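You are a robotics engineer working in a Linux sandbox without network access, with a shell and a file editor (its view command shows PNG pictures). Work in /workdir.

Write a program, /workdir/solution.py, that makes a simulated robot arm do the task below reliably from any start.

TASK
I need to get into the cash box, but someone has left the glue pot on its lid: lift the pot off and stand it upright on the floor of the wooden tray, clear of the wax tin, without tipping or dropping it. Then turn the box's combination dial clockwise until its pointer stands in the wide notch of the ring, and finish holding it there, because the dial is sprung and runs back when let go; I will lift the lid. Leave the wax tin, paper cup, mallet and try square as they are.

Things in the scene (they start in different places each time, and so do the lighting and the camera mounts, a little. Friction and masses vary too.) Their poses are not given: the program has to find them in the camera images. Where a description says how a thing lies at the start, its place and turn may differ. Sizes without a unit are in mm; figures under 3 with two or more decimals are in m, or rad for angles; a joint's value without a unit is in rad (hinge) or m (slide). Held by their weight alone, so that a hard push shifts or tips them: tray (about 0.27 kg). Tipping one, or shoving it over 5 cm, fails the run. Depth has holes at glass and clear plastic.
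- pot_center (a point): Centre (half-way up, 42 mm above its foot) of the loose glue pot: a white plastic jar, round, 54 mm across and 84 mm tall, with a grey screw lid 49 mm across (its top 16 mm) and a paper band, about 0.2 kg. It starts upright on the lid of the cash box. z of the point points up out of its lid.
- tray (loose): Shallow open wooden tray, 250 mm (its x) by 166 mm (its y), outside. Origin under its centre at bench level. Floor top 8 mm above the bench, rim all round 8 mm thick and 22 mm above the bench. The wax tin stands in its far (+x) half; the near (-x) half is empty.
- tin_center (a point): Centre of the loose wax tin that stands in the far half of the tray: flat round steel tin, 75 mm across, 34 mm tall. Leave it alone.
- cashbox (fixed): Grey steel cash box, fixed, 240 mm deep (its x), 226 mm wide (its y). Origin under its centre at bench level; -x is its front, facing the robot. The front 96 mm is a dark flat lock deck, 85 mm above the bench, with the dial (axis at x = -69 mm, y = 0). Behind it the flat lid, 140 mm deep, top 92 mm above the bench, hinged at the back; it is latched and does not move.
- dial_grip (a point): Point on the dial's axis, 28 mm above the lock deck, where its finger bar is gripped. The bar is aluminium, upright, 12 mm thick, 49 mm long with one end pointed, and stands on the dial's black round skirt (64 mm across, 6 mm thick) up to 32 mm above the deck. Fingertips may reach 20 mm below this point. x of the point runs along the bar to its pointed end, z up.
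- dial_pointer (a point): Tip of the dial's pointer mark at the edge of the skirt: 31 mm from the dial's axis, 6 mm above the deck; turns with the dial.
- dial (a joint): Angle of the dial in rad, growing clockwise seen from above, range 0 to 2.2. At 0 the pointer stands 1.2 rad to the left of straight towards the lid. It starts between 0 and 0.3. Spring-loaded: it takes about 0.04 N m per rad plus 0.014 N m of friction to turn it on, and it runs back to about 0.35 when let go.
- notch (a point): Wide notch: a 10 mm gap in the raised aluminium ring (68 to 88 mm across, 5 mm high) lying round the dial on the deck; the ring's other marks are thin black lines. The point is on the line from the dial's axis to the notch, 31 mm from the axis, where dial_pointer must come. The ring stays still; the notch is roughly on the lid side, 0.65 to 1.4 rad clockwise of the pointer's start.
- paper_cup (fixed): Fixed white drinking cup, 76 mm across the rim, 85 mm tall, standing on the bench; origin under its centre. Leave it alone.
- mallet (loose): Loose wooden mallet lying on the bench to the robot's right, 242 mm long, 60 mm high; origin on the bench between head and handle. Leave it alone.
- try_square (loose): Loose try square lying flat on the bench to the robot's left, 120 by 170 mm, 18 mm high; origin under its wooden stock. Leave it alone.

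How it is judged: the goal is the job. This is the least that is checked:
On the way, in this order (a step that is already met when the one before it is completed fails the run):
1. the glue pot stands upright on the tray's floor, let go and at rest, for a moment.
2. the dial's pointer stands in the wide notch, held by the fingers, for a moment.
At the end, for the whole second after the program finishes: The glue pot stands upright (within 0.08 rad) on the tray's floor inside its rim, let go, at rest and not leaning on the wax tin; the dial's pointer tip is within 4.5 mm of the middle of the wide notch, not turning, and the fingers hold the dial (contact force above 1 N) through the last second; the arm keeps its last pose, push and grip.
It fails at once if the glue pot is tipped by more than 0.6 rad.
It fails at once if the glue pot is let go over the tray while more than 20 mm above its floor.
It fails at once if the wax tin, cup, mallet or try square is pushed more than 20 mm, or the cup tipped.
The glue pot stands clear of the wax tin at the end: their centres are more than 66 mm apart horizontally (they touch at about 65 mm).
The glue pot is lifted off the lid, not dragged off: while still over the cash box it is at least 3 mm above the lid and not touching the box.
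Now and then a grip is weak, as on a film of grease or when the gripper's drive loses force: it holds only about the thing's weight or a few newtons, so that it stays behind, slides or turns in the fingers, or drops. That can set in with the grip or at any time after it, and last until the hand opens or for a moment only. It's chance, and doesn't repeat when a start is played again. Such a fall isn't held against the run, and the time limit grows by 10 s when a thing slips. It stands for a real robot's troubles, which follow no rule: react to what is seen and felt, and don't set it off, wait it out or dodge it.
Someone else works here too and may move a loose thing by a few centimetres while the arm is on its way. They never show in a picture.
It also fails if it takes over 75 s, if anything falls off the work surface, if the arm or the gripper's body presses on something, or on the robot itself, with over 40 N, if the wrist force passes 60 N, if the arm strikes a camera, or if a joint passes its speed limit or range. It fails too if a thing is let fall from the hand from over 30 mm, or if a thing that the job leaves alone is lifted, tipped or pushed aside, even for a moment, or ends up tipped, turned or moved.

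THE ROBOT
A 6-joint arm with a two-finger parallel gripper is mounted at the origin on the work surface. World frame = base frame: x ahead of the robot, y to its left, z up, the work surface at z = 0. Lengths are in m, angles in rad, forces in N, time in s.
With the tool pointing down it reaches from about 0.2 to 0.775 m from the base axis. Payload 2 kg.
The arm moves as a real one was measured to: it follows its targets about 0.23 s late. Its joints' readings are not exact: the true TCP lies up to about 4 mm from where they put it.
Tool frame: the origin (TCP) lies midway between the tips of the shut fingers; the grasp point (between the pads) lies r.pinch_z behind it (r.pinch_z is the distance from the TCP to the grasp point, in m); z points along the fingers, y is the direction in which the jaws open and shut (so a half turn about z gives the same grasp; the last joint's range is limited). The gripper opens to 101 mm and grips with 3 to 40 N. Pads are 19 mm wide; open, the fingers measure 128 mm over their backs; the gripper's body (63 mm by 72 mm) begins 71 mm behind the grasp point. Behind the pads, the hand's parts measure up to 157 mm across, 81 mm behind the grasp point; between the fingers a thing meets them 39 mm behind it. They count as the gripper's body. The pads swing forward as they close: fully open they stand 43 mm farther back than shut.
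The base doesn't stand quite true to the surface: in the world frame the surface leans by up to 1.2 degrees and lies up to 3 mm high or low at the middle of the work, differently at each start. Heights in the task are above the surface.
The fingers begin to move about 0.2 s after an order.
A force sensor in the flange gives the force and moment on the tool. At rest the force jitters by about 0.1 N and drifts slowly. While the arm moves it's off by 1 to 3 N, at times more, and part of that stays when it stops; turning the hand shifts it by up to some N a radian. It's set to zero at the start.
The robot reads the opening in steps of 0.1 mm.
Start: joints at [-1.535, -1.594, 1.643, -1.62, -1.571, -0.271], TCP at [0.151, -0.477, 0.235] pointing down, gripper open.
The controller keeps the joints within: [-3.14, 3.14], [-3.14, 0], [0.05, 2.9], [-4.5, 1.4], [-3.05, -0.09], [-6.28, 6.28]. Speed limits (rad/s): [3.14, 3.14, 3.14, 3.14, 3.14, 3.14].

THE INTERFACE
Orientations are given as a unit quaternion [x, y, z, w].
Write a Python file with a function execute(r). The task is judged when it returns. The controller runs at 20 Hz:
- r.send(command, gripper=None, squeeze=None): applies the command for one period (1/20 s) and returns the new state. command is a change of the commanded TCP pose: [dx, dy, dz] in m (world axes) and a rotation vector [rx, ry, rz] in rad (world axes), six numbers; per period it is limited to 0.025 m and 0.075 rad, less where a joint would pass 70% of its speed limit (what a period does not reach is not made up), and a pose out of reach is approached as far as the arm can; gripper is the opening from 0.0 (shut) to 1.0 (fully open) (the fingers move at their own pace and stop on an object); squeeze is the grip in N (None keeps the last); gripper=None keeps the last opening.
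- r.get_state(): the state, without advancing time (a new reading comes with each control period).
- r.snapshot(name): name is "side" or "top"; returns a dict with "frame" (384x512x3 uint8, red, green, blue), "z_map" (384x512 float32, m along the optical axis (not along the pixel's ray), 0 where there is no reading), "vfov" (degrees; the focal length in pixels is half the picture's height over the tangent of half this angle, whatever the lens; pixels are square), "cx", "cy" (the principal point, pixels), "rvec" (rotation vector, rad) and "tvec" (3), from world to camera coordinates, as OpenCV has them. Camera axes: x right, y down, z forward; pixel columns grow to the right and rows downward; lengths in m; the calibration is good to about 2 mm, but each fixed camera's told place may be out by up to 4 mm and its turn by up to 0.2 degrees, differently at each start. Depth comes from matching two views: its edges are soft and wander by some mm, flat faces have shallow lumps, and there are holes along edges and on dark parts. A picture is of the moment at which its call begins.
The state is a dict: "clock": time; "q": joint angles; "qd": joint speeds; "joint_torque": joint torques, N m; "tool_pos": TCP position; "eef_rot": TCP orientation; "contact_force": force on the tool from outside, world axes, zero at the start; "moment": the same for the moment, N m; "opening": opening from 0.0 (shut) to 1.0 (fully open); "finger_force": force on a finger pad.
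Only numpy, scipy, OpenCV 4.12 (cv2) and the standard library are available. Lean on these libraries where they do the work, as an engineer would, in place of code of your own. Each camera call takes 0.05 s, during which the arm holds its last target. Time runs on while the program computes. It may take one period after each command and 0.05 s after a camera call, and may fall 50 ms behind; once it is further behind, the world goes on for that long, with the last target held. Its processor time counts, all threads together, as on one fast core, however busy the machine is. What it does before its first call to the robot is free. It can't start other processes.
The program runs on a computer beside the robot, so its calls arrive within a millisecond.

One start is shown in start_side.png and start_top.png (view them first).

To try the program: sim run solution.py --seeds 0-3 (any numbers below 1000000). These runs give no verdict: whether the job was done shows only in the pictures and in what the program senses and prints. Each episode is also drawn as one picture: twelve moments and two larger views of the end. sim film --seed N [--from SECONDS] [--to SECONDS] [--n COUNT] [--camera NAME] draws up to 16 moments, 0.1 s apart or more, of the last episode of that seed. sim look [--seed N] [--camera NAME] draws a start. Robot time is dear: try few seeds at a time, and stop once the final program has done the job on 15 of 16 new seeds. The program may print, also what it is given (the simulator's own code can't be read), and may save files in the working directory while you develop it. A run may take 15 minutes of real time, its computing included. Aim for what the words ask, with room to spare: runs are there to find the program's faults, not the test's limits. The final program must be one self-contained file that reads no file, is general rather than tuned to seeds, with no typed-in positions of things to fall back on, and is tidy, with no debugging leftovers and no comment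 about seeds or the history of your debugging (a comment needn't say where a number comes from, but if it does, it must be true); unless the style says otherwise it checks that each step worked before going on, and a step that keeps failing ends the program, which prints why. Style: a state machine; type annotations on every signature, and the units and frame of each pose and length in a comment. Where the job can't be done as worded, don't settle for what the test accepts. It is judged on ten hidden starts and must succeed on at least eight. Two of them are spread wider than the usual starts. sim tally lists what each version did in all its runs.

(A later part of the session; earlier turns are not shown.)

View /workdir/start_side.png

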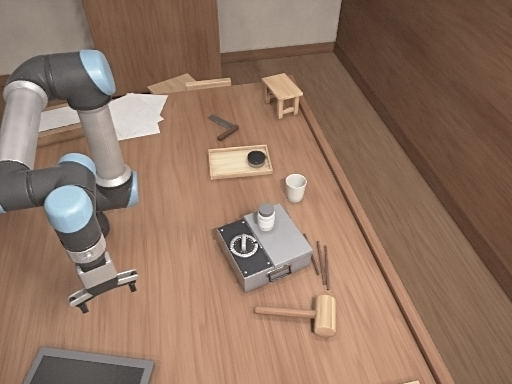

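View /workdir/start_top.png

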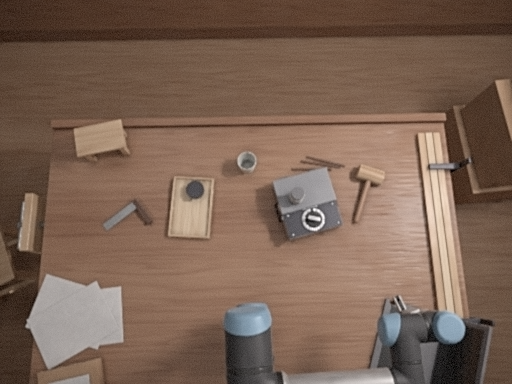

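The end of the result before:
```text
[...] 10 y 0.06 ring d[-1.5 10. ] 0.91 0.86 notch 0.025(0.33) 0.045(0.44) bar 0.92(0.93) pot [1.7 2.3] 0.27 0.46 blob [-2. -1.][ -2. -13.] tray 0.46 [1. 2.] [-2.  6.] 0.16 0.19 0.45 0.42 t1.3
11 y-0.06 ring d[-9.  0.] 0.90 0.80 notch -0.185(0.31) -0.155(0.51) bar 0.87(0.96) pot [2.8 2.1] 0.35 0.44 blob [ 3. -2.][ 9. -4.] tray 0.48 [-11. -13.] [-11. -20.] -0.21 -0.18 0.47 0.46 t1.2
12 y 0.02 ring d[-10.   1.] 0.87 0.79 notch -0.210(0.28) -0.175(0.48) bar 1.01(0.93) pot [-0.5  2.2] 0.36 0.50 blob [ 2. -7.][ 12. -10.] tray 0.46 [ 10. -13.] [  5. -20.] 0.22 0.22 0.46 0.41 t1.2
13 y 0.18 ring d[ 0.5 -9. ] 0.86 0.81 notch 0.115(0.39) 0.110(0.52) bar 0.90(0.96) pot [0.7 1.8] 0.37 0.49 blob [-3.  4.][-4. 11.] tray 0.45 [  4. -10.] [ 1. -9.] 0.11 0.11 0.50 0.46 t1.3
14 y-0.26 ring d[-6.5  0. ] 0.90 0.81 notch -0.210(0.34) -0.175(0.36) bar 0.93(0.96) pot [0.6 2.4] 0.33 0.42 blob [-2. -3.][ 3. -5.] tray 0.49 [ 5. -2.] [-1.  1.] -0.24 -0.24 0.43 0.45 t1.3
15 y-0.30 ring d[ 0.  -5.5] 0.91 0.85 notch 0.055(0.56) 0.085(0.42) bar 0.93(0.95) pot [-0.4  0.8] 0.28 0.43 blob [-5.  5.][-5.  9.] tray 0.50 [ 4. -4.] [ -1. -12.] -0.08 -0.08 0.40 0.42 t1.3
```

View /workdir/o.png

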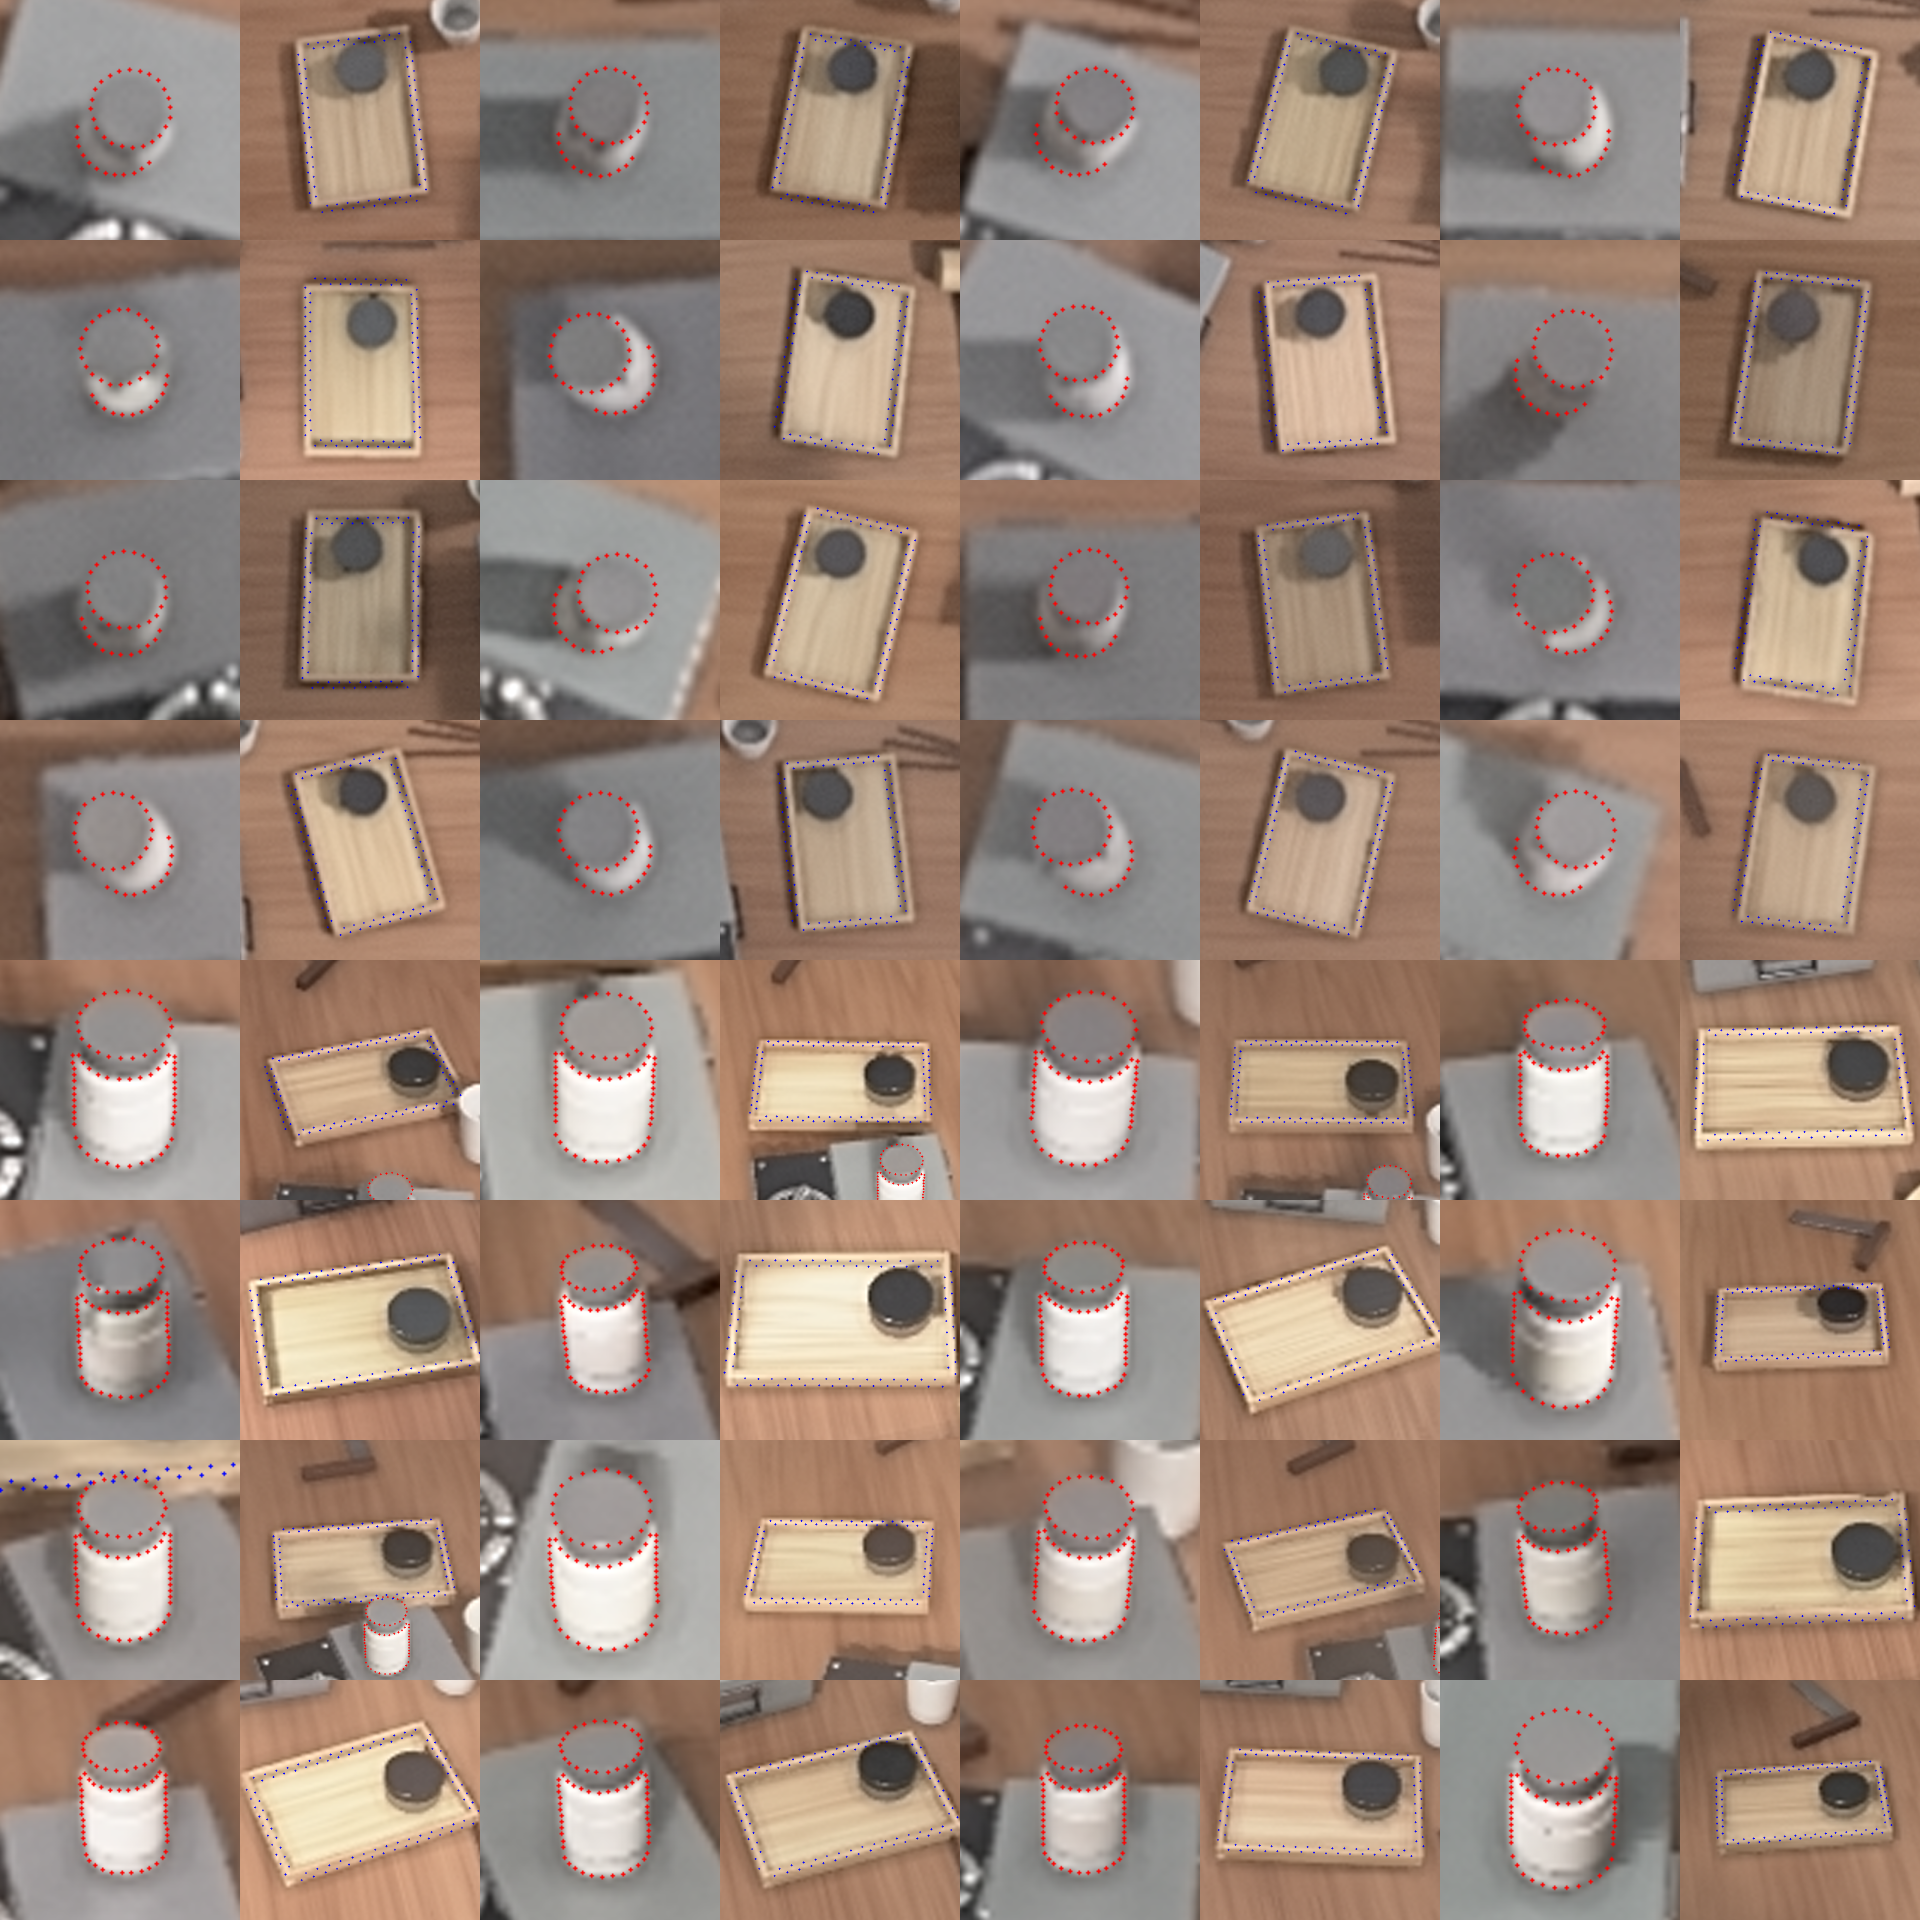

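```bash
cd /workdir; cat per.py > exp1.py; cat >> exp1.py <<'E'
import pickle
def execute(r):
    log=[];shots={}
    def snap(tag,n=2):
        d={k:[r.snapshot(k) for _ in range(n)] for k in ('top','side')};shots[tag]=d;return d
    raw=snap('start',4); V=calibrate({k:merge(k,raw[k]) for k in raw})
    pl=np.mean([fit_bench(merge(k,raw[k])) for k in raw],0)
    zb=lambda p:pl[:2]@(p[:2]-WORK_MIDDLE[:2])
    c,y=find_box(V['top']);R={k:find_ring(V[k],c+DIAL_X*heading(y))[0] for k in V}
    ring=(R['top']+R['side'])/2
    A=y+np.arange(-.9,.9,.005);notch=np.mean([A[notch_profile(V[k],R[k],A).argmax()] for k in V])
    bar=find_bar(V['top'],R['top'],y+np.arange(-1.2,1.6,.01))[0]
    g=pot_blob(V['side'],c,.17,LID);pot=fit_outline(V['side'],pot_outline(V['side'],g,LID),g,.014)[0]-R['side']+ring
    tc,ty,_=tray_guess(V['top']);tc,ty,_=fit_tray(V['top'],tc,ty,.024,.15);spot=tc-.05*heading(ty)
    s=r.get_state();st={'p':s['tool_pos'].copy(),'y':Rotation.from_quat(s['eef_rot']).as_euler('zyx')[0],'tag':''}
    m=Rotation.from_quat(s['eef_rot']).as_matrix();st['y']=np.arctan2(m[1,0],m[0,0])
    def step(dp=np.zeros(3),dy=0,**k):
        s=r.send([*dp,0,0,dy],**k);st['p']=st['p']+dp;st['y']+=dy;log.append(dict(s,cmd=st['p'].copy(),cy=st['y'],tag=st['tag']));return s
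    def wait(n,**k):
        for _ in range(n):s=step(**k)
        return s
    def go(xy,h,yaw,T,tag):
        st['tag']=tag;p=np.array([*xy,h+zb(xy)]);d=p-st['p'];dy=yaw-st['y'];u=np.linspace(0,1,int(T*20)+1);u=np.diff(u**3*(10-15*u+6*u*u))
        for a in u:step(d*a,dy*a)
        wait(10)
    Y=-np.pi/2
    go(pot,.22,Y,3,'hover');snap('hover')
    go(pot,.176-.031-.015,Y,1.5,'down');snap('down')
    st['tag']='close';wait(30,gripper=0,squeeze=25);snap('closed')
    go(pot,.13+.04,Y,1,'lift');snap('lift')
    go(spot,.17,Y,2.5,'carry');snap('carry')
    go(spot,.046+.012,Y,1.5,'lower');snap('lower');st['tag']='touch'
    f0=r.get_state()['contact_force'][2]
    for i in range(80):
        if step(np.array([0,0,-.0003]))['contact_force'][2]-f0>5:break
    wait(10);st['tag']='open';wait(25,gripper=1);snap('open')
    go(spot,.17,Y,1.2,'up');go(ring,.16,bar-np.pi,2.5,'todial');wait(15,gripper=.4);snap('dial')
    go(ring,DECK+.016,bar-np.pi,1.5,'ddown');snap('ddown');st['tag']='dclose';f0=r.get_state()['contact_force'].copy()
    def comply():
        f=r.get_state()['contact_force']-f0;f[2]=0
        return np.clip(f*2e-5,-.0005,.0005)
    for i in range(50):step(comply(),gripper=0,squeeze=15)
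    st['tag']='turn'
    for i in range(60):step(comply(),(notch-bar)/60)
    st['tag']='hold'
    for i in range(30):step(comply())
    snap('end');print(bar,notch,ring,pot,spot)
    pickle.dump((log,shots),open('exp.pkl','wb'))
E
sim run exp1.py --seeds 0; cat > pl.py <<'E'
import pickle,sys,numpy as np
from scipy.spatial.transform import Rotation
log=pickle.load(open(sys.argv[1],'rb'))[0]
np.set_printoptions(suppress=True,linewidth=200)
for i,s in enumerate(log):
  if i%int(sys.argv[2])==0:
    m=Rotation.from_quat(s['eef_rot']).as_matrix()
    print(f"{s['clock']:.2f} {s['tag']:6s}",(s['tool_pos']*1e3).round(1),((s['cmd']-s['tool_pos'])*1e3).round(1),f"{np.arctan2(m[1,0],m[0,0]):.3f}",s['contact_force'].round(1),s['moment'].round(3),f"{s['opening']*101:.1f} {s['finger_force']:.1f}")
E
python3 pl.py exp.pkl 3; ls pics
```

```text
seed 0: ran (36.19 s, 0.49 s of it while the program computed)
  peaks (forces smoothed over 0.04 s; joint_speed as a share of its limit): {'wrist_N': 28.84, 'joint_speed': 0.27}
  printed:
    0.8700000000000023 -0.13499999999999868 [ 0.46883178 -0.17210911] [ 0.56962445 -0.1750004 ] [0.54679784 0.18005066]
seed 0 drawn, picture: /workdir/pics/film_17_0.png
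1 run
0.85 hover  [ 151.  -476.6  235. ] [ 0.  0. -0.] -1.264 [-0.  -0.   0.1] [-0.004 -0.018  0.005] 101.0 0.0
1.00 hover  [ 151.1 -476.6  235. ] [ 1.   0.8 -0. ] -1.264 [ 0.1  0.  -0.2] [-0.003  0.007  0.011] 101.0 0.0
1.15 hover  [ 151.9 -476.   234.9] [ 4.6  3.3 -0.2] -1.265 [ 0.1 -0.1 -0.2] [-0.013  0.012  0.002] 101.0 0.0
1.30 hover  [ 155.2 -473.6  234.8] [10.6  7.7 -0.4] -1.267 [-1.2 -0.5  0. ] [-0.018  0.04   0.001] 101.0 0.0
1.45 hover  [ 162.6 -468.3  234.5] [18.3 13.3 -0.7] -1.273 [-0.6 -1.1 -0. ] [-0.037  0.048 -0.003] 101.0 0.0
1.60 hover  [ 175.3 -459.4  234. ] [26.7 19.5 -1.1] -1.282 [-0.5  0.9  0.1] [-0.046  0.055 -0.009] 101.0 0.0
1.75 hover  [ 193.7 -446.3  233.2] [35.1 25.8 -1.5] -1.295 [-0.3  0.7 -0.7] [-0.025  0.056 -0.003] 101.0 0.0
1.90 hover  [ 217.9 -429.3  232.2] [42.6 31.6 -1.8] -1.313 [ 0.4 -0.6 -0. ] [-0.054  0.038  0.003] 101.0 0.0
2.05 hover  [ 247.3 -408.6  231.1] [48.8 36.5 -2.1] -1.334 [ 1.6 -0.1  0.2] [-0.028  0.034 -0.007] 101.0 0.0
2.20 hover  [ 280.9 -384.7  229.7] [53.3 40.1 -2.3] -1.359 [-1.9 -0.9  0.2] [-0.009  0.035 -0.009] 101.0 0.0
2.35 hover  [ 317.5 -358.7  228.1] [55.9 42.3 -2.3] -1.386 [ 0.4 -0.2 -0.7] [-0.037 -0.005 -0.008] 101.0 0.0
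2.50 hover  [ 355.8 -331.4  226.6] [56.2 42.8 -2.5] -1.413 [-0.5 -0.4 -0.6] [-0.004 -0.007 -0.015] 101.0 0.0
2.65 hover  [ 394.1 -303.8  225.1] [54.5 41.6 -2.5] -1.442 [ 1.2 -0.4  0.1] [-0.001 -0.018 -0.004] 101.0 0.0
2.80 hover  [ 431.2 -277.   223.7] [50.6 38.6 -2.4] -1.469 [ 2.1 -0.3 -1.9] [-0.013 -0.037  0.003] 101.0 0.0
2.95 hover  [ 465.5 -252.   222.3] [44.8 34.2 -2.2] -1.494 [ 1.8 -0.1  0.7] [ 0.011 -0.05   0.004] 101.0 0.0
3.10 hover  [ 495.8 -229.8  221. ] [37.6 28.6 -1.9] -1.516 [2.2 1.3 0.6] [ 0.017 -0.067 -0.005] 101.0 0.0
3.25 hover  [ 521.1 -211.1  219.9] [29.3 22.2 -1.5] -1.535 [ 1.5 -0.8  0.5] [ 0.019 -0.08  -0.011] 101.0 0.0
3.40 hover  [ 540.8 -196.5  219. ] [20.8 15.7 -1. ] -1.549 [ 0.6 -1.   0.5] [ 0.012 -0.056 -0.009] 101.0 0.0
3.55 hover  [ 554.7 -186.1  218.3] [12.8  9.5 -0.6] -1.560 [ 1.8 -1.1 -1. ] [ 0.022 -0.074 -0.01 ] 101.0 0.0
3.70 hover  [ 563.3 -179.7  218. ] [ 6.2  4.6 -0.3] -1.566 [ 1.2 -0.7  0.1] [ 0.012 -0.072 -0.003] 101.0 0.0
3.85 hover  [ 567.5 -176.6  217.7] [ 2.1  1.6 -0.1] -1.569 [ 1.5 -0.7  0. ] [-0.009 -0.057 -0.013] 101.0 0.0
4.00 hover  [ 569.  -175.5  217.6] [ 0.6  0.5 -0. ] -1.570 [ 0.6 -0.2 -0.2] [-0.007 -0.038 -0.009] 101.0 0.0
4.15 hover  [ 569.4 -175.1  217.6] [0.2 0.1 0. ] -1.571 [ 0.8 -0.2  0. ] [-0.005 -0.038 -0.002] 101.0 0.0
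4.30 hover  [ 569.6 -175.   217.6] [0.1 0.  0. ] -1.571 [ 1.1 -0.4  0.1] [-0.004 -0.054 -0.002] 101.0 0.0
4.65 down   [ 569.6 -175.   217.6] [ 0.   0.  -0.8] -1.571 [ 1.3 -0.2 -0.2] [-0.01  -0.035 -0.01 ] 101.0 0.0
4.80 down   [ 569.6 -175.   217. ] [-0.   0.  -4.5] -1.571 [ 1.1 -0.5 -0.3] [-0.015 -0.044  0.011] 101.0 0.0
4.95 down   [ 569.6 -175.   213.7] [ -0.    0.  -10.7] -1.571 [ 1.5 -0.1  0.1] [ 0.005 -0.04   0.006] 101.0 0.0
5.10 down   [ 569.7 -175.1  206.4] [ -0.1   0.1 -17.3] -1.571 [ 0.5 -0.3 -0.4] [-0.01  -0.052  0.003] 101.0 0.0
5.25 down   [ 569.8 -175.1  194.7] [ -0.2   0.1 -22. ] -1.571 [ 1.3 -2.1  0.8] [-0.014 -0.043 -0.01 ] 101.0 0.0
5.40 down   [ 569.8 -175.1  179.9] [ -0.2   0.1 -23.6] -1.571 [ 0.7  0.4 -1.1] [-0.003 -0.042 -0.002] 101.0 0.0
5.55 down   [ 569.8 -175.1  164. ] [ -0.2   0.1 -21.7] -1.571 [ 1.4 -0.   1.6] [ 0.007 -0.049  0.008] 101.0 0.0
5.70 down   [ 569.8 -175.1  149.5] [ -0.1   0.1 -16.6] -1.571 [ 1.3 -0.7  0.5] [-0.004 -0.061  0.015] 101.0 0.0
5.85 down   [ 569.7 -175.   138.4] [ -0.1   0.  -10. ] -1.571 [ 1.7 -0.6 -0.2] [ 0.001 -0.049  0.005] 101.0 0.0
6.00 down   [ 569.6 -175.   131.7] [-0.   0.  -4.1] -1.571 [2.2 0.1 0.6] [-0.021 -0.067 -0.012] 101.0 0.0
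6.15 down   [ 569.6 -175.   128.9] [ 0.  -0.  -1.2] -1.571 [ 1.5 -0.3  0. ] [-0.004 -0.056 -0.006] 101.0 0.0
6.30 down   [ 569.6 -175.   128. ] [ 0.  -0.  -0.3] -1.571 [ 1.3 -0.5  0. ] [ 0.002 -0.068 -0.004] 101.0 0.0
6.45 down   [ 569.6 -175.   127.7] [ 0.   0.  -0.1] -1.571 [ 1.4 -0.2  0.1] [-0.009 -0.057  0.   ] 101.0 0.0
6.80 close  [ 569.6 -175.   127.6] [ 0.  0. -0.] -1.571 [ 1.5 -0.2  0.4] [-0.003 -0.057 -0.008] 101.0 0.0
6.95 close  [ 569.6 -175.   127.7] [-0.  0. -0.] -1.571 [ 1.4 -0.1  0.3] [ 0.005 -0.059  0.006] 98.4 0.0
7.10 close  [ 569.6 -175.   127.6] [ 0. -0.  0.] -1.571 [ 1.5 -0.   0.1] [-0.005 -0.054  0.008] 85.0 0.0
7.25 close  [ 569.6 -175.   127.6] [ 0.  0. -0.] -1.571 [ 1.3 -0.3 -0.1] [ 0.003 -0.063 -0.007] 64.2 0.0
7.40 close  [ 569.8 -175.1  128. ] [-0.2  0.1 -0.4] -1.571 [ 1.3 -0.2  4.3] [0.051 0.07  0.011] 53.0 25.6
7.55 close  [ 569.8 -175.1  128. ] [-0.2  0.1 -0.4] -1.571 [ 1.2 -0.1  4.4] [0.046 0.055 0.007] 53.0 25.6
7.70 close  [ 569.8 -175.1  128. ] [-0.2  0.1 -0.4] -1.571 [ 1.2 -0.3  4.4] [ 0.05   0.051 -0.001] 53.0 25.6
7.85 close  [ 569.8 -175.1  128. ] [-0.2  0.1 -0.4] -1.571 [ 1.2 -0.2  4.1] [ 0.043  0.047 -0.008] 53.0 25.6
8.00 close  [ 569.8 -175.1  128. ] [-0.2  0.1 -0.4] -1.571 [1.4 0.  4.2] [0.055 0.05  0.004] 53.0 25.6
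8.15 close  [ 569.8 -175.1  128. ] [-0.2  0.1 -0.4] -1.571 [1.4 0.1 4.3] [ 0.055  0.054 -0.006] 53.0 25.6
8.50 lift   [ 569.8 -175.1  128. ] [-0.2  0.1 -0.1] -1.571 [1.6 0.  4.1] [ 0.046  0.055 -0.007] 53.0 25.6
8.65 lift   [ 569.7 -175.   128.2] [-0.   0.   3.6] -1.571 [ 1.5 -1.  -2.2] [-0.007 -0.079  0.003] 53.0 25.8
8.80 lift   [ 569.5 -174.9  130.5] [ 0.2 -0.1  9.8] -1.571 [ 1.8 -0.3 -2.6] [ 0.005 -0.055 -0.007] 53.0 25.9
8.95 lift   [ 569.5 -174.9  137. ] [ 0.1 -0.1 14.4] -1.571 [-0.1 -1.1 -2.9] [ 0.002 -0.043  0.003] 53.0 25.9
9.10 lift   [ 569.6 -175.   146.4] [ 0.1 -0.  14.7] -1.571 [ 0.8 -0.5 -2.5] [ 0.007 -0.05  -0.007] 53.0 25.9
9.25 lift   [ 569.6 -175.   156. ] [ 0.  -0.  10.6] -1.571 [ 1.4 -0.4 -1.9] [ 0.004 -0.057 -0.002] 53.0 25.9
9.40 lift   [ 569.6 -175.   162.9] [ 0.  -0.   4.8] -1.571 [ 1.  -0.5 -1.8] [-0.006 -0.047 -0.004] 53.0 25.9
9.55 lift   [ 569.6 -175.   166. ] [ 0.1 -0.   1.6] -1.571 [ 1.6 -0.5 -2.5] [ 0.007 -0.049 -0.009] 53.0 25.9
9.70 lift   [ 569.5 -174.9  167. ] [ 0.1 -0.1  0.6] -1.571 [ 1.3 -0.7 -2.3] [-0.001 -0.06   0.003] 53.0 25.9
9.85 lift   [ 569.5 -174.9  167.3] [ 0.1 -0.1  0.3] -1.571 [ 1.6 -0.6 -2.1] [-0.002 -0.056 -0.003] 53.0 25.9
10.20 carry  [ 569.5 -174.9  167.4] [0.1 0.1 0.2] -1.571 [ 1.3 -0.9 -2.2] [ 0.004 -0.058 -0.   ] 53.0 25.9
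10.35 carry  [ 569.5 -174.7  167.4] [-0.1  2.7  0.3] -1.571 [ 1.4 -1.1 -2.4] [-0.027 -0.056 -0.002] 53.0 25.9
10.50 carry  [ 569.4 -172.6  167.4] [-0.5  8.9  0.3] -1.571 [ 1.6 -0.8 -1.7] [-0.035 -0.061  0.005] 53.0 25.9
10.65 carry  [ 569.  -166.3  167.5] [-1.  17.8  0.5] -1.571 [ 2.  -1.6 -1.4] [-0.073 -0.062 -0.003] 53.0 25.9
10.80 carry  [ 568.3 -154.1  167.7] [-1.8 27.9  0.6] -1.571 [ 0.4 -2.4 -1.8] [-0.087 -0.067 -0.003] 53.0 25.9
10.95 carry  [ 567.2 -135.   168. ] [-2.6 38.   0.7] -1.571 [ 2.6 -2.  -2.2] [-0.074 -0.058  0.002] 53.0 25.9
11.10 carry  [ 565.7 -109.1  168.3] [-3.3 46.8  0.8] -1.571 [ 1.5 -2.6 -2.7] [-0.073 -0.063 -0.001] 53.0 25.9
11.25 carry  [563.9 -77.3 168.8] [-4.  53.3  0.9] -1.571 [ 1.6 -0.3 -1.6] [-0.056 -0.059 -0.009] 53.0 25.9
11.40 carry  [561.8 -41.2 169.3] [-4.4 57.   0.9] -1.571 [ 1.6 -1.8 -2.9] [-0.035 -0.065 -0.01 ] 53.0 25.9
11.55 carry  [559.5  -2.6 169.8] [-4.6 57.5  0.9] -1.571 [ 1.  -0.9 -2.5] [ 0.001 -0.038  0.012] 53.0 25.9
11.70 carry  [557.   36.2 170.3] [-4.5 54.8  0.9] -1.571 [ 0.7 -1.8 -1.4] [ 0.023 -0.057  0.008] 53.0 25.9
11.85 carry  [554.5  73.  170.8] [-4.  49.1  0.8] -1.571 [ 0.6 -1.7 -1. ] [ 0.047 -0.068 -0.021] 53.0 25.9
12.00 carry  [552.3 106.  171.3] [-3.3 41.   0.7] -1.571 [ 1.9 -1.5 -3.1] [ 0.061 -0.05   0.003] 53.0 25.9
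12.15 carry  [550.3 133.4 171.6] [-2.5 31.1  0.6] -1.571 [ 2.7 -0.7 -2.4] [ 0.065 -0.066  0.   ] 53.0 25.9
12.30 carry  [548.7 154.2 171.9] [-1.6 20.7  0.5] -1.571 [ 1.   0.1 -2.6] [ 0.071 -0.051  0.001] 53.0 25.9
12.45 carry  [547.6 168.1 172.1] [-0.8 11.2  0.3] -1.571 [ 0.3 -0.1 -1.3] [ 0.069 -0.059 -0.006] 53.0 25.9
12.60 carry  [547.  175.7 172.2] [-0.2  4.4  0.2] -1.571 [ 2.   0.2 -1.7] [ 0.045 -0.06   0.002] 53.0 25.9
12.75 carry  [546.8 178.7 172.2] [0.  1.3 0.2] -1.571 [ 1.  -0.7 -1.7] [ 0.032 -0.068  0.004] 53.0 25.9
12.90 carry  [546.7 179.7 172.2] [0.1 0.4 0.2] -1.571 [ 1.6 -0.4 -1.9] [ 0.008 -0.061 -0.   ] 53.0 25.9
13.05 carry  [546.7 180.  172.2] [0.1 0.1 0.2] -1.571 [ 1.6 -0.8 -2. ] [-0.013 -0.062  0.002] 53.0 25.9
13.40 lower  [546.7 180.  172.2] [ 0.1  0.  -0.1] -1.571 [ 1.5 -0.7 -1.9] [-0.01  -0.054 -0.007] 53.0 25.9
13.55 lower  [546.7 180.  171.9] [ 0.1  0.  -3.4] -1.571 [ 1.5 -0.5 -1.8] [ 0.007 -0.063 -0.007] 53.0 25.9
13.70 lower  [546.7 180.1 169.2] [  0.1  -0.  -10.4] -1.571 [ 1.6 -0.7 -1.7] [-0.005 -0.064 -0.002] 53.0 25.9
13.85 lower  [546.8 180.1 161.9] [ -0.   -0.  -18.8] -1.571 [ 0.8 -0.3 -0.9] [ 0.006 -0.048  0.01 ] 53.0 25.9
14.00 lower  [546.9 180.1 149. ] [ -0.1  -0.  -25.6] -1.571 [ 1.2  0.4 -0.3] [ 0.013 -0.067  0.012] 53.0 25.9
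14.15 lower  [547.  180.1 131.6] [ -0.2  -0.  -29. ] -1.571 [ 1.1  1.2 -1.7] [ 0.024 -0.063 -0.006] 53.0 25.9
14.30 lower  [547.  180.1 112. ] [ -0.2  -0.  -28. ] -1.571 [ 1.5  0.3 -1.5] [ 0.006 -0.057 -0.008] 53.0 25.9
14.45 lower  [546.9 180.1  93. ] [ -0.1  -0.  -22.9] -1.571 [ 1.2 -0.1 -2.5] [ 0.007 -0.057 -0.001] 53.0 25.9
14.60 lower  [546.8 180.1  77.7] [ -0.   -0.  -15.1] -1.571 [ 1.4  0.1 -1.9] [ 0.011 -0.063  0.004] 53.0 25.9
14.75 lower  [546.7 180.   67.4] [ 0.1  0.  -6.9] -1.571 [ 1.2 -0.7 -1.9] [ 0.006 -0.054  0.002] 53.0 25.9
14.90 lower  [546.6 180.   62.5] [ 0.2  0.  -2.1] -1.571 [ 1.  -0.8 -2.1] [ 0.006 -0.058 -0.005] 53.0 25.9
15.05 lower  [546.6 180.   60.9] [ 0.2  0.  -0.5] -1.571 [ 1.3 -0.6 -1.4] [-0.    -0.055 -0.007] 53.0 25.9
15.20 lower  [546.6 180.   60.4] [0.2 0.  0. ] -1.571 [ 1.  -0.7 -1.6] [ 0.011 -0.045 -0.001] 53.0 25.9
15.55 touch  [546.6 180.   60.2] [ 0.2  0.  -0.1] -1.571 [ 1.2 -0.8 -1.8] [-0.002 -0.055 -0.005] 53.0 25.9
15.70 touch  [546.7 180.   60. ] [ 0.1  0.  -0.8] -1.571 [ 1.3 -0.4 -1.5] [ 0.012 -0.056 -0.011] 53.0 25.9
15.85 touch  [546.6 180.   59.4] [ 0.1  0.  -1. ] -1.571 [ 1.3 -0.2 -1.6] [ 0.015 -0.062  0.001] 53.0 25.9
16.00 touch  [546.6 180.   58.5] [ 0.1  0.  -1.1] -1.571 [ 1.4 -0.2 -1.5] [ 0.023 -0.052 -0.008] 53.0 25.9
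16.15 touch  [546.6 180.   57.6] [ 0.2  0.  -1.1] -1.571 [ 1.4 -0.3 -2. ] [ 0.013 -0.051  0.   ] 53.0 25.9
16.30 touch  [546.6 180.   56.8] [ 0.2  0.  -1.1] -1.571 [ 1.5 -0.6 -1.9] [ 0.013 -0.06   0.007] 53.0 25.9
16.45 touch  [546.6 180.   55.9] [ 0.2  0.  -1.1] -1.571 [ 1.  -0.4 -1.8] [-0.004 -0.05   0.003] 53.0 25.9
16.60 touch  [546.6 180.   55. ] [ 0.2  0.  -1.1] -1.571 [ 1.4 -0.4 -1.5] [ 0.021 -0.078  0.007] 53.0 25.9
16.75 touch  [546.6 180.   54.1] [ 0.2  0.  -1.1] -1.571 [ 1.1  0.1 -1.8] [ 0.022 -0.05   0.007] 53.0 25.9
16.90 touch  [546.6 180.   53.2] [ 0.2  0.  -1.1] -1.571 [ 1.9 -0.2 -1.7] [ 0.008 -0.073  0.002] 53.0 25.9
17.05 touch  [546.6 180.   52.3] [ 0.2  0.  -1.1] -1.571 [ 1.6 -0.7 -1.6] [ 0.012 -0.053 -0.005] 53.0 25.9
17.20 touch  [546.6 180.   51.4] [ 0.2  0.  -1.1] -1.571 [ 1.6 -0.7 -1.7] [ 0.011 -0.068  0.004] 53.0 25.9
17.35 touch  [546.6 180.   50.5] [ 0.2  0.  -1.1] -1.571 [ 1.5 -0.6 -2.1] [-0.006 -0.06   0.003] 53.0 25.9
17.50 touch  [546.6 180.   49.6] [ 0.2  0.  -1.1] -1.571 [ 1.1 -0.8 -1.9] [-0.007 -0.047 -0.009] 53.0 25.9
17.65 touch  [546.6 180.   48.7] [ 0.2  0.  -1.1] -1.571 [ 1.2 -0.6 -2.5] [-0.004 -0.049  0.001] 53.0 25.9
17.80 touch  [546.7 180.   47.9] [ 0.1  0.  -1.3] -1.571 [-0.6 -0.6  3.8] [-0.143  0.522 -0.009] 53.0 26.3
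17.95 touch  [547.  180.1  47.7] [-0.2 -0.  -1.1] -1.571 [-3.3 -0.8 12.6] [-0.299  1.54  -0.025] 53.0 27.0
18.10 touch  [547.1 180.1  47.7] [-0.3 -0.  -1.1] -1.571 [-4.  -1.4 15.5] [-0.35   1.894 -0.029] 53.0 27.2
18.25 touch  [547.2 180.1  47.7] [-0.4 -0.  -1.1] -1.571 [-4.5 -1.4 16.6] [-0.359  1.991 -0.024] 53.0 27.3
18.40 open   [547.2 180.1  47.7] [-0.4 -0.  -1.1] -1.571 [-4.2 -1.4 16.6] [-0.37   2.037 -0.023] 53.0 27.3
18.55 open   [547.  180.1  47.1] [-0.2 -0.  -0.5] -1.571 [ 1.  -0.2  0.5] [ 0.005 -0.02  -0.004] 58.1 0.0
18.70 open   [546.8 180.1  46.6] [ 0. -0. -0.] -1.571 [ 1.5 -0.4  0.4] [-0.012 -0.034 -0.002] 77.0 0.0
18.85 open   [546.8 180.   46.6] [0. 0. 0.] -1.571 [ 1.4 -0.5  0.2] [ 0.001 -0.059  0.006] 93.6 0.0
19.00 open   [546.8 180.   46.6] [-0.  0. -0.] -1.571 [ 1.1 -0.7  0.2] [-0.01  -0.059  0.004] 101.0 0.0
19.15 open   [546.8 180.1  46.6] [ 0. -0. -0.] -1.571 [ 1.7 -0.3  0.1] [-0.015 -0.05   0.001] 101.0 0.0
19.30 open   [546.8 180.   46.6] [ 0.  0. -0.] -1.571 [ 1.2 -0.4  0.2] [-0.01  -0.047 -0.   ] 101.0 0.0
19.45 open   [546.8 180.   46.6] [ 0.  0. -0.] -1.571 [ 1.2 -0.3  0.3] [-0.006 -0.053  0.003] 101.0 0.0
19.80 up     [546.8 180.   46.6] [0.  0.  0.1] -1.571 [1.4 0.1 0.2] [-0.004 -0.056 -0.001] 101.0 0.0
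19.95 up     [546.7 180.   46.8] [0.1 0.  4.2] -1.571 [ 1.2 -0.6  0.2] [-0.005 -0.051  0.005] 101.0 0.0
20.10 up     [546.7 180.   50.1] [ 0.1  0.  15.7] -1.571 [ 1.7 -1.  -0.7] [ 0.004 -0.06   0.   ] 101.0 0.0
20.25 up     [546.7 180.   60.9] [ 0.1  0.  29.3] -1.571 [ 1.1 -0.5 -1. ] [-0.    -0.047  0.002] 101.0 0.0
20.40 up     [547.  180.1  80.6] [-0.2 -0.  38.7] -1.571 [ 1.3 -0.2 -0.2] [-0.005 -0.049  0.001] 101.0 0.0
20.55 up     [547.3 180.1 106.4] [-0.5 -0.  39.7] -1.571 [ 1.1 -0.8 -0.7] [-0.009 -0.062 -0.   ] 101.0 0.0
20.70 up     [547.5 180.1 132.7] [-0.7 -0.1 31.6] -1.571 [ 2.3 -0.4 -1.4] [-0.01  -0.06  -0.005] 101.0 0.0
20.85 up     [547.4 180.1 153.6] [-0.6 -0.1 18.1] -1.571 [ 1.6 -0.9  1. ] [-0.011 -0.057  0.011] 101.0 0.0
21.00 up     [547.1 180.1 165.8] [-0.3 -0.   6.6] -1.571 [ 0.7 -0.8  0.2] [-0.004 -0.051 -0.002] 101.0 0.0
21.15 up     [546.9 180.1 170.5] [-0.1 -0.   1.9] -1.571 [ 1.7 -0.1 -0.1] [ 0.    -0.052 -0.   ] 101.0 0.0
21.30 up     [546.8 180.1 171.9] [-0.  -0.   0.5] -1.571 [ 1.3  0.3 -0.3] [-0.006 -0.047  0.014] 101.0 0.0
21.45 up     [546.8 180.  172.3] [-0.   0.   0.1] -1.571 [ 1.6 -0.2 -0.1] [ 0.01  -0.06   0.012] 101.0 0.0
21.60 todial [546.8 180.  172.4] [-0.2 -0.7  0. ] -1.571 [ 1.7 -0.3 -0.1] [ 0.012 -0.059 -0.001] 101.0 0.0
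21.75 todial [546.7 179.4 172.4] [-1.  -4.4 -0.2] -1.572 [ 1.5  0.9 -0.4] [ 0.04  -0.06  -0.005] 101.0 0.0
21.90 todial [545.9 176.2 172.2] [ -2.6 -11.5  -0.5] -1.579 [1.4 0.2 0.3] [ 0.036 -0.054  0.   ] 101.0 0.0
22.05 todial [544.2 168.1 171.9] [ -4.7 -20.9  -0.9] -1.594 [1.4 0.1 0.4] [ 0.053 -0.084  0.001] 101.0 0.0
22.20 todial [541.1 153.7 171.3] [ -7.  -31.1  -1.3] -1.623 [ 1.6  0.5 -0.9] [ 0.062 -0.066  0.003] 101.0 0.0
22.35 todial [536.6 132.4 170.5] [ -9.4 -40.7  -1.8] -1.665 [ 1.4  1.5 -0.6] [ 0.049 -0.079  0.022] 101.0 0.0
22.50 todial [530.7 104.5 169.4] [-11.4 -48.6  -2.1] -1.720 [ 1.4 -0.3  0.8] [ 0.042 -0.096  0.018] 101.0 0.0
22.65 todial [523.6  71.3 168.1] [-12.9 -54.1  -2.4] -1.786 [ 0.8 -0.5  0.8] [ 0.02  -0.101  0.006] 101.0 0.0
22.80 todial [515.7  34.4 166.5] [-13.7 -56.7  -2.5] -1.860 [ 2.1 -0.6 -1. ] [-0.001 -0.103  0.007] 101.0 0.0
22.95 todial [507.3  -4.2 164.9] [-13.7 -56.1  -2.5] -1.936 [ 1.   0.1 -0.1] [-0.043 -0.102  0.008] 101.0 0.0
23.10 todial [498.8 -42.2 163.3] [-12.8 -52.4  -2.3] -2.012 [1.7 0.1 0.5] [-0.048 -0.102  0.01 ] 101.0 0.0
23.25 todial [490.9 -77.7 161.8] [-11.3 -45.9  -2. ] -2.083 [ 3.2 -2.2  0.6] [-0.098 -0.109  0.006] 101.0 0.0
23.40 todial [ 483.8 -108.6  160.4] [ -9.1 -37.3  -1.6] -2.145 [ 3.5 -2.3  0.6] [-0.117 -0.125  0.013] 101.0 0.0
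23.55 todial [ 477.9 -133.7  159.4] [ -6.6 -27.3  -1.1] -2.195 [ 4.6 -2.1 -0.1] [-0.12  -0.119  0.015] 101.0 0.0
23.70 todial [ 473.6 -151.9  158.6] [ -4.1 -17.2  -0.7] -2.231 [ 2.  -2.6  0.3] [-0.133 -0.122  0.009] 101.0 0.0
23.85 todial [ 470.9 -163.4  158.1] [-2.  -8.5 -0.3] -2.254 [ 4.3 -2.2  0.3] [-0.131 -0.127  0.023] 101.0 0.0
24.00 todial [ 469.5 -169.2  157.9] [-0.7 -2.9 -0.1] -2.266 [ 3.3 -3.  -0.2] [-0.117 -0.132  0.023] 101.0 0.0
24.15 todial [ 469.  -171.3  157.8] [-0.2 -0.9 -0. ] -2.270 [ 4.  -2.6  0.3] [-0.091 -0.136  0.025] 101.0 0.0
24.30 todial [ 468.9 -171.9  157.8] [-0.1 -0.2 -0. ] -2.271 [ 4.3 -2.9 -0.1] [-0.105 -0.133  0.02 ] 101.0 0.0
24.45 todial [ 468.8 -172.   157.8] [-0.  -0.1  0. ] -2.271 [ 4.1 -3.  -0.1] [-0.098 -0.139  0.02 ] 101.0 0.0
24.60 todial [ 468.8 -172.1  157.8] [-0. -0.  0.] -2.272 [ 4.1 -2.7  0. ] [-0.091 -0.14   0.016] 101.0 0.0
24.75 todial [ 468.8 -172.1  157.8] [ 0. -0.  0.] -2.272 [ 3.8 -2.8  0. ] [-0.084 -0.135  0.016] 94.7 0.0
24.90 todial [ 468.8 -172.1  157.8] [0. 0. 0.] -2.272 [ 4.1 -2.9  0. ] [-0.089 -0.138  0.007] 78.8 0.0
25.05 todial [ 468.8 -172.1  157.8] [0. 0. 0.] -2.272 [ 4.2 -2.8  0. ] [-0.085 -0.133  0.016] 56.1 0.0
25.20 todial [ 468.8 -172.1  157.8] [0. 0. 0.] -2.272 [ 4.  -2.7  0.1] [-0.094 -0.136  0.027] 40.4 0.0
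25.55 ddown  [ 468.8 -172.1  157.8] [ 0.   0.  -0.5] -2.272 [ 3.8 -3.1  0. ] [-0.096 -0.137  0.021] 40.4 0.0
25.70 ddown  [ 468.8 -172.1  157.3] [-0.  0. -3.] -2.272 [ 3.6 -3.   0.5] [-0.097 -0.142  0.017] 40.4 0.0
25.85 ddown  [ 468.9 -172.1  155.2] [-0.  0. -7.] -2.272 [ 3.8 -3.2  0.5] [-0.097 -0.115  0.017] 40.4 0.0
26.00 ddown  [ 468.9 -172.1  150.3] [ -0.    0.  -11.3] -2.272 [ 3.4 -3.   0.8] [-0.099 -0.137  0.018] 40.4 0.0
26.15 ddown  [ 468.9 -172.2  142.7] [ -0.1   0.1 -14.4] -2.272 [ 4.2 -3.8  0. ] [-0.097 -0.135  0.014] 40.4 0.0
26.30 ddown  [ 468.9 -172.2  133. ] [ -0.1   0.1 -15.5] -2.272 [ 4.  -2.7 -0.4] [-0.104 -0.134  0.009] 40.4 0.0
26.45 ddown  [ 468.9 -172.2  122.6] [ -0.1   0.1 -14.2] -2.272 [ 4.  -3.5  0.1] [-0.101 -0.12   0.028] 40.4 0.0
26.60 ddown  [ 468.9 -172.1  113.1] [ -0.    0.  -10.9] -2.272 [ 3.1 -2.8  0.8] [-0.099 -0.115  0.014] 40.4 0.0
26.75 ddown  [ 468.8 -172.1  105.8] [-0.   0.  -6.5] -2.272 [ 3.7 -3.7 -0.1] [-0.12  -0.138  0.018] 40.4 0.0
26.90 ddown  [ 468.8 -172.1  101.4] [ 0.  -0.  -2.7] -2.272 [ 3.3 -3.2 -0.1] [-0.101 -0.133  0.019] 40.4 0.0
27.05 ddown  [ 468.8 -172.1   99.6] [ 0.  -0.  -0.8] -2.272 [ 3.5 -3.1  0.2] [-0.097 -0.133  0.013] 40.4 0.0
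27.20 ddown  [ 468.8 -172.1   99. ] [ 0.  -0.  -0.2] -2.272 [ 3.6 -3.2  0.2] [-0.098 -0.139  0.015] 40.4 0.0
27.35 ddown  [ 468.8 -172.1   98.8] [ 0.  -0.  -0.1] -2.272 [ 4.1 -3.1 -0.1] [-0.102 -0.143  0.032] 40.4 0.0
27.70 dclose [ 468.8 -172.1   98.8] [ 0.  0. -0.] -2.272 [ 4.  -3.1  0.1] [-0.096 -0.142  0.013] 40.4 0.0
27.85 dclose [ 468.8 -172.1   98.8] [ 0.  0. -0.] -2.272 [ 3.7 -2.8 -0. ] [-0.092 -0.146  0.024] 35.3 0.0
28.00 dclose [ 469.8 -172.9   99.4] [-1.   0.8 -0.6] -2.272 [ 20.5 -15.3  -3.8] [-4.046 -5.354  0.061] 16.7 10.2
28.15 dclose [ 471.2 -174.1   99.9] [-1.1  1.1 -1.1] -2.272 [ 26.5 -18.8  -9.1] [-5.131 -7.236  0.085] 12.4 13.7
28.30 dclose [ 471.7 -174.5   99.9] [-0.4  0.6 -1.1] -2.272 [ 20.7 -15.2  -3.1] [-4.078 -5.553  0.094] 11.4 14.5
28.45 dclose [ 472.1 -174.8   99.8] [ 0.1  0.2 -1.1] -2.272 [10.9 -9.4  5.5] [-2.155 -2.41   0.04 ] 11.4 15.5
28.60 dclose [ 472.4 -175.    99.8] [ 0.   0.2 -1. ] -2.272 [ 3.8 -4.5 12.1] [-0.547  0.105  0.038] 11.4 16.5
28.75 dclose [ 472.5 -175.1   99.7] [-0.2  0.2 -1. ] -2.272 [-0.6 -1.8 15.6] [0.384 1.384 0.028] 11.4 17.0
28.90 dclose [ 472.6 -175.1   99.7] [-0.5  0.4 -1. ] -2.272 [-0.9 -1.1 16.4] [0.654 1.545 0.021] 11.4 17.1
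29.05 dclose [ 472.5 -175.1   99.7] [-0.7  0.5 -1. ] -2.272 [ 0.4 -1.1 15. ] [0.495 1.035 0.025] 11.4 16.9
29.20 dclose [ 472.4 -175.1   99.7] [-0.8  0.6 -1. ] -2.272 [ 2.8 -2.5 13.4] [0.18  0.366 0.021] 11.4 16.6
29.35 dclose [ 472.4 -175.1   99.8] [-0.8  0.6 -1. ] -2.272 [ 4.4 -2.8 12.4] [-0.058 -0.139  0.018] 11.4 16.5
29.50 dclose [ 472.4 -175.1   99.8] [-0.7  0.5 -1. ] -2.272 [ 5.  -3.  11.5] [-0.179 -0.4   -0.001] 11.4 16.4
29.65 dclose [ 472.4 -175.1   99.8] [-0.7  0.5 -1. ] -2.272 [ 5.1 -3.4 11. ] [-0.198 -0.385  0.026] 11.4 16.4
29.80 dclose [ 472.4 -175.    99.8] [-0.6  0.5 -1. ] -2.272 [ 4.4 -3.3 11.8] [-0.129 -0.265  0.019] 11.4 16.4
29.95 dclose [ 472.4 -175.    99.8] [-0.6  0.5 -1. ] -2.272 [ 4.1 -3.  11.8] [-0.041 -0.125  0.026] 11.4 16.4
30.10 dclose [ 472.4 -175.    99.8] [-0.6  0.5 -1. ] -2.272 [ 4.  -2.8 12.4] [ 0.013 -0.023  0.012] 11.4 16.5
30.25 turn   [ 472.4 -175.    99.8] [-0.7  0.5 -1. ] -2.277 [ 3.8 -2.8 11.8] [-0.03  -0.051  0.048] 11.4 16.5
30.40 turn   [ 472.5 -175.    99.8] [-0.7  0.5 -1. ] -2.307 [ 4.9 -3.6 11.5] [-0.192 -0.243  0.049] 11.4 16.4
30.55 turn   [ 472.5 -175.1   99.8] [-0.7  0.5 -1. ] -2.351 [ 5.1 -5.2 11. ] [-0.368 -0.43   0.03 ] 11.4 16.3
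30.70 turn   [ 472.6 -175.2   99.8] [-0.7  0.5 -1. ] -2.399 [ 5.1 -4.5 10.8] [-0.464 -0.565  0.056] 11.4 16.2
30.85 turn   [ 472.7 -175.3   99.8] [-0.7  0.5 -1. ] -2.449 [ 6.  -4.8 10.7] [-0.528 -0.597  0.058] 11.4 16.2
31.00 turn   [ 472.7 -175.4   99.8] [-0.6  0.5 -1. ] -2.499 [ 5.5 -5.8 10.9] [-0.599 -0.578  0.047] 11.4 16.2
31.15 turn   [ 472.8 -175.5   99.8] [-0.6  0.4 -1. ] -2.549 [ 5.6 -5.9 10.9] [-0.526 -0.525  0.057] 11.4 16.2
31.30 turn   [ 472.9 -175.6   99.8] [-0.6  0.4 -1. ] -2.599 [ 5.4 -5.1 10.9] [-0.402 -0.427  0.063] 11.4 16.3
31.45 turn   [ 472.9 -175.7   99.8] [-0.6  0.3 -1. ] -2.649 [ 4.6 -5.8 12. ] [-0.309 -0.311  0.062] 11.4 16.3
31.60 turn   [ 473.  -175.9   99.7] [-0.6  0.3 -1. ] -2.700 [ 4.7 -6.2 11.7] [-0.247 -0.288  0.069] 11.4 16.3
31.75 turn   [ 473.1 -176.    99.7] [-0.6  0.3 -1. ] -2.750 [ 4.5 -4.9 12. ] [-0.148 -0.266  0.061] 11.4 16.3
31.90 turn   [ 473.1 -176.1   99.7] [-0.6  0.3 -1. ] -2.800 [ 4.6 -5.7 11.3] [-0.073 -0.234  0.065] 11.4 16.4
32.05 turn   [ 473.2 -176.2   99.7] [-0.7  0.2 -1. ] -2.850 [ 4.6 -5.4 12.1] [-0.058 -0.261  0.073] 11.4 16.3
32.20 turn   [ 473.2 -176.4   99.7] [-0.7  0.2 -1. ] -2.901 [ 4.5 -5.9 11.7] [ 0.003 -0.215  0.088] 11.4 16.4
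32.35 turn   [ 473.2 -176.5   99.7] [-0.6  0.2 -1. ] -2.951 [ 3.8 -6.  11.5] [ 0.083 -0.196  0.076] 11.4 16.4
32.50 turn   [ 473.3 -176.6   99.7] [-0.7  0.1 -1. ] -3.001 [ 4.2 -5.  12.4] [ 0.142 -0.171  0.087] 11.4 16.4
32.65 turn   [ 473.3 -176.8   99.7] [-0.7  0.1 -0.9] -3.051 [ 4.2 -6.7 12.4] [ 0.195 -0.137  0.106] 11.4 16.4
32.80 turn   [ 473.3 -176.9   99.7] [-0.7  0.  -1. ] -3.102 [ 3.7 -6.  12.5] [ 0.308 -0.107  0.093] 11.4 16.4
32.95 turn   [ 473.3 -177.    99.7] [-0.7 -0.  -0.9] 3.131 [ 4.1 -6.2 11.7] [ 0.303 -0.171  0.094] 11.4 16.4
33.10 turn   [ 473.3 -177.2   99.7] [-0.7 -0.  -0.9] 3.081 [ 3.5 -5.  13.3] [ 0.498 -0.091  0.103] 11.4 16.5
33.25 hold   [ 473.3 -177.3   99.7] [-0.7 -0.  -0.9] 3.036 [ 4.2 -5.2 12.8] [ 0.588 -0.084  0.11 ] 11.4 16.5
33.40 hold   [ 473.3 -177.4   99.7] [-0.7 -0.1 -0.9] 3.016 [ 3.4 -4.6 13.2] [ 0.815 -0.039  0.098] 11.4 16.6
33.55 hold   [ 473.3 -177.4   99.7] [-0.7 -0.1 -0.9] 3.010 [ 3.2 -4.2 13.5] [ 1.05  -0.003  0.104] 11.4 16.7
33.70 hold   [ 473.3 -177.5   99.7] [-0.8 -0.1 -0.9] 3.008 [ 3.5 -3.6 13.9] [ 1.228 -0.048  0.091] 11.4 16.7
33.85 hold   [ 473.3 -177.5   99.7] [-0.8 -0.2 -0.9] 3.007 [ 3.3 -3.4 13.6] [ 1.341 -0.102  0.102] 11.4 16.7
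34.00 hold   [ 473.3 -177.5   99.7] [-0.8 -0.2 -0.9] 3.007 [ 3.9 -3.3 13.9] [ 1.416 -0.167  0.113] 11.4 16.7
34.15 hold   [ 473.3 -177.5   99.7] [-0.8 -0.2 -0.9] 3.007 [ 4.2 -2.9 13.6] [ 1.453 -0.238  0.107] 11.4 16.7
34.30 hold   [ 473.3 -177.5   99.7] [-0.8 -0.2 -0.9] 3.007 [ 4.  -3.1 13.4] [ 1.437 -0.277  0.097] 11.4 16.7
34.45 hold   [ 473.3 -177.5   99.7] [-0.8 -0.2 -0.9] 3.007 [ 3.8 -3.1 13.5] [ 1.47  -0.295  0.09 ] 11.4 16.7
34.60 hold   [ 473.3 -177.5   99.7] [-0.8 -0.2 -0.9] 3.007 [ 3.9 -2.9 13.5] [ 1.459 -0.29   0.096] 11.4 16.7
film_17_0.png
```

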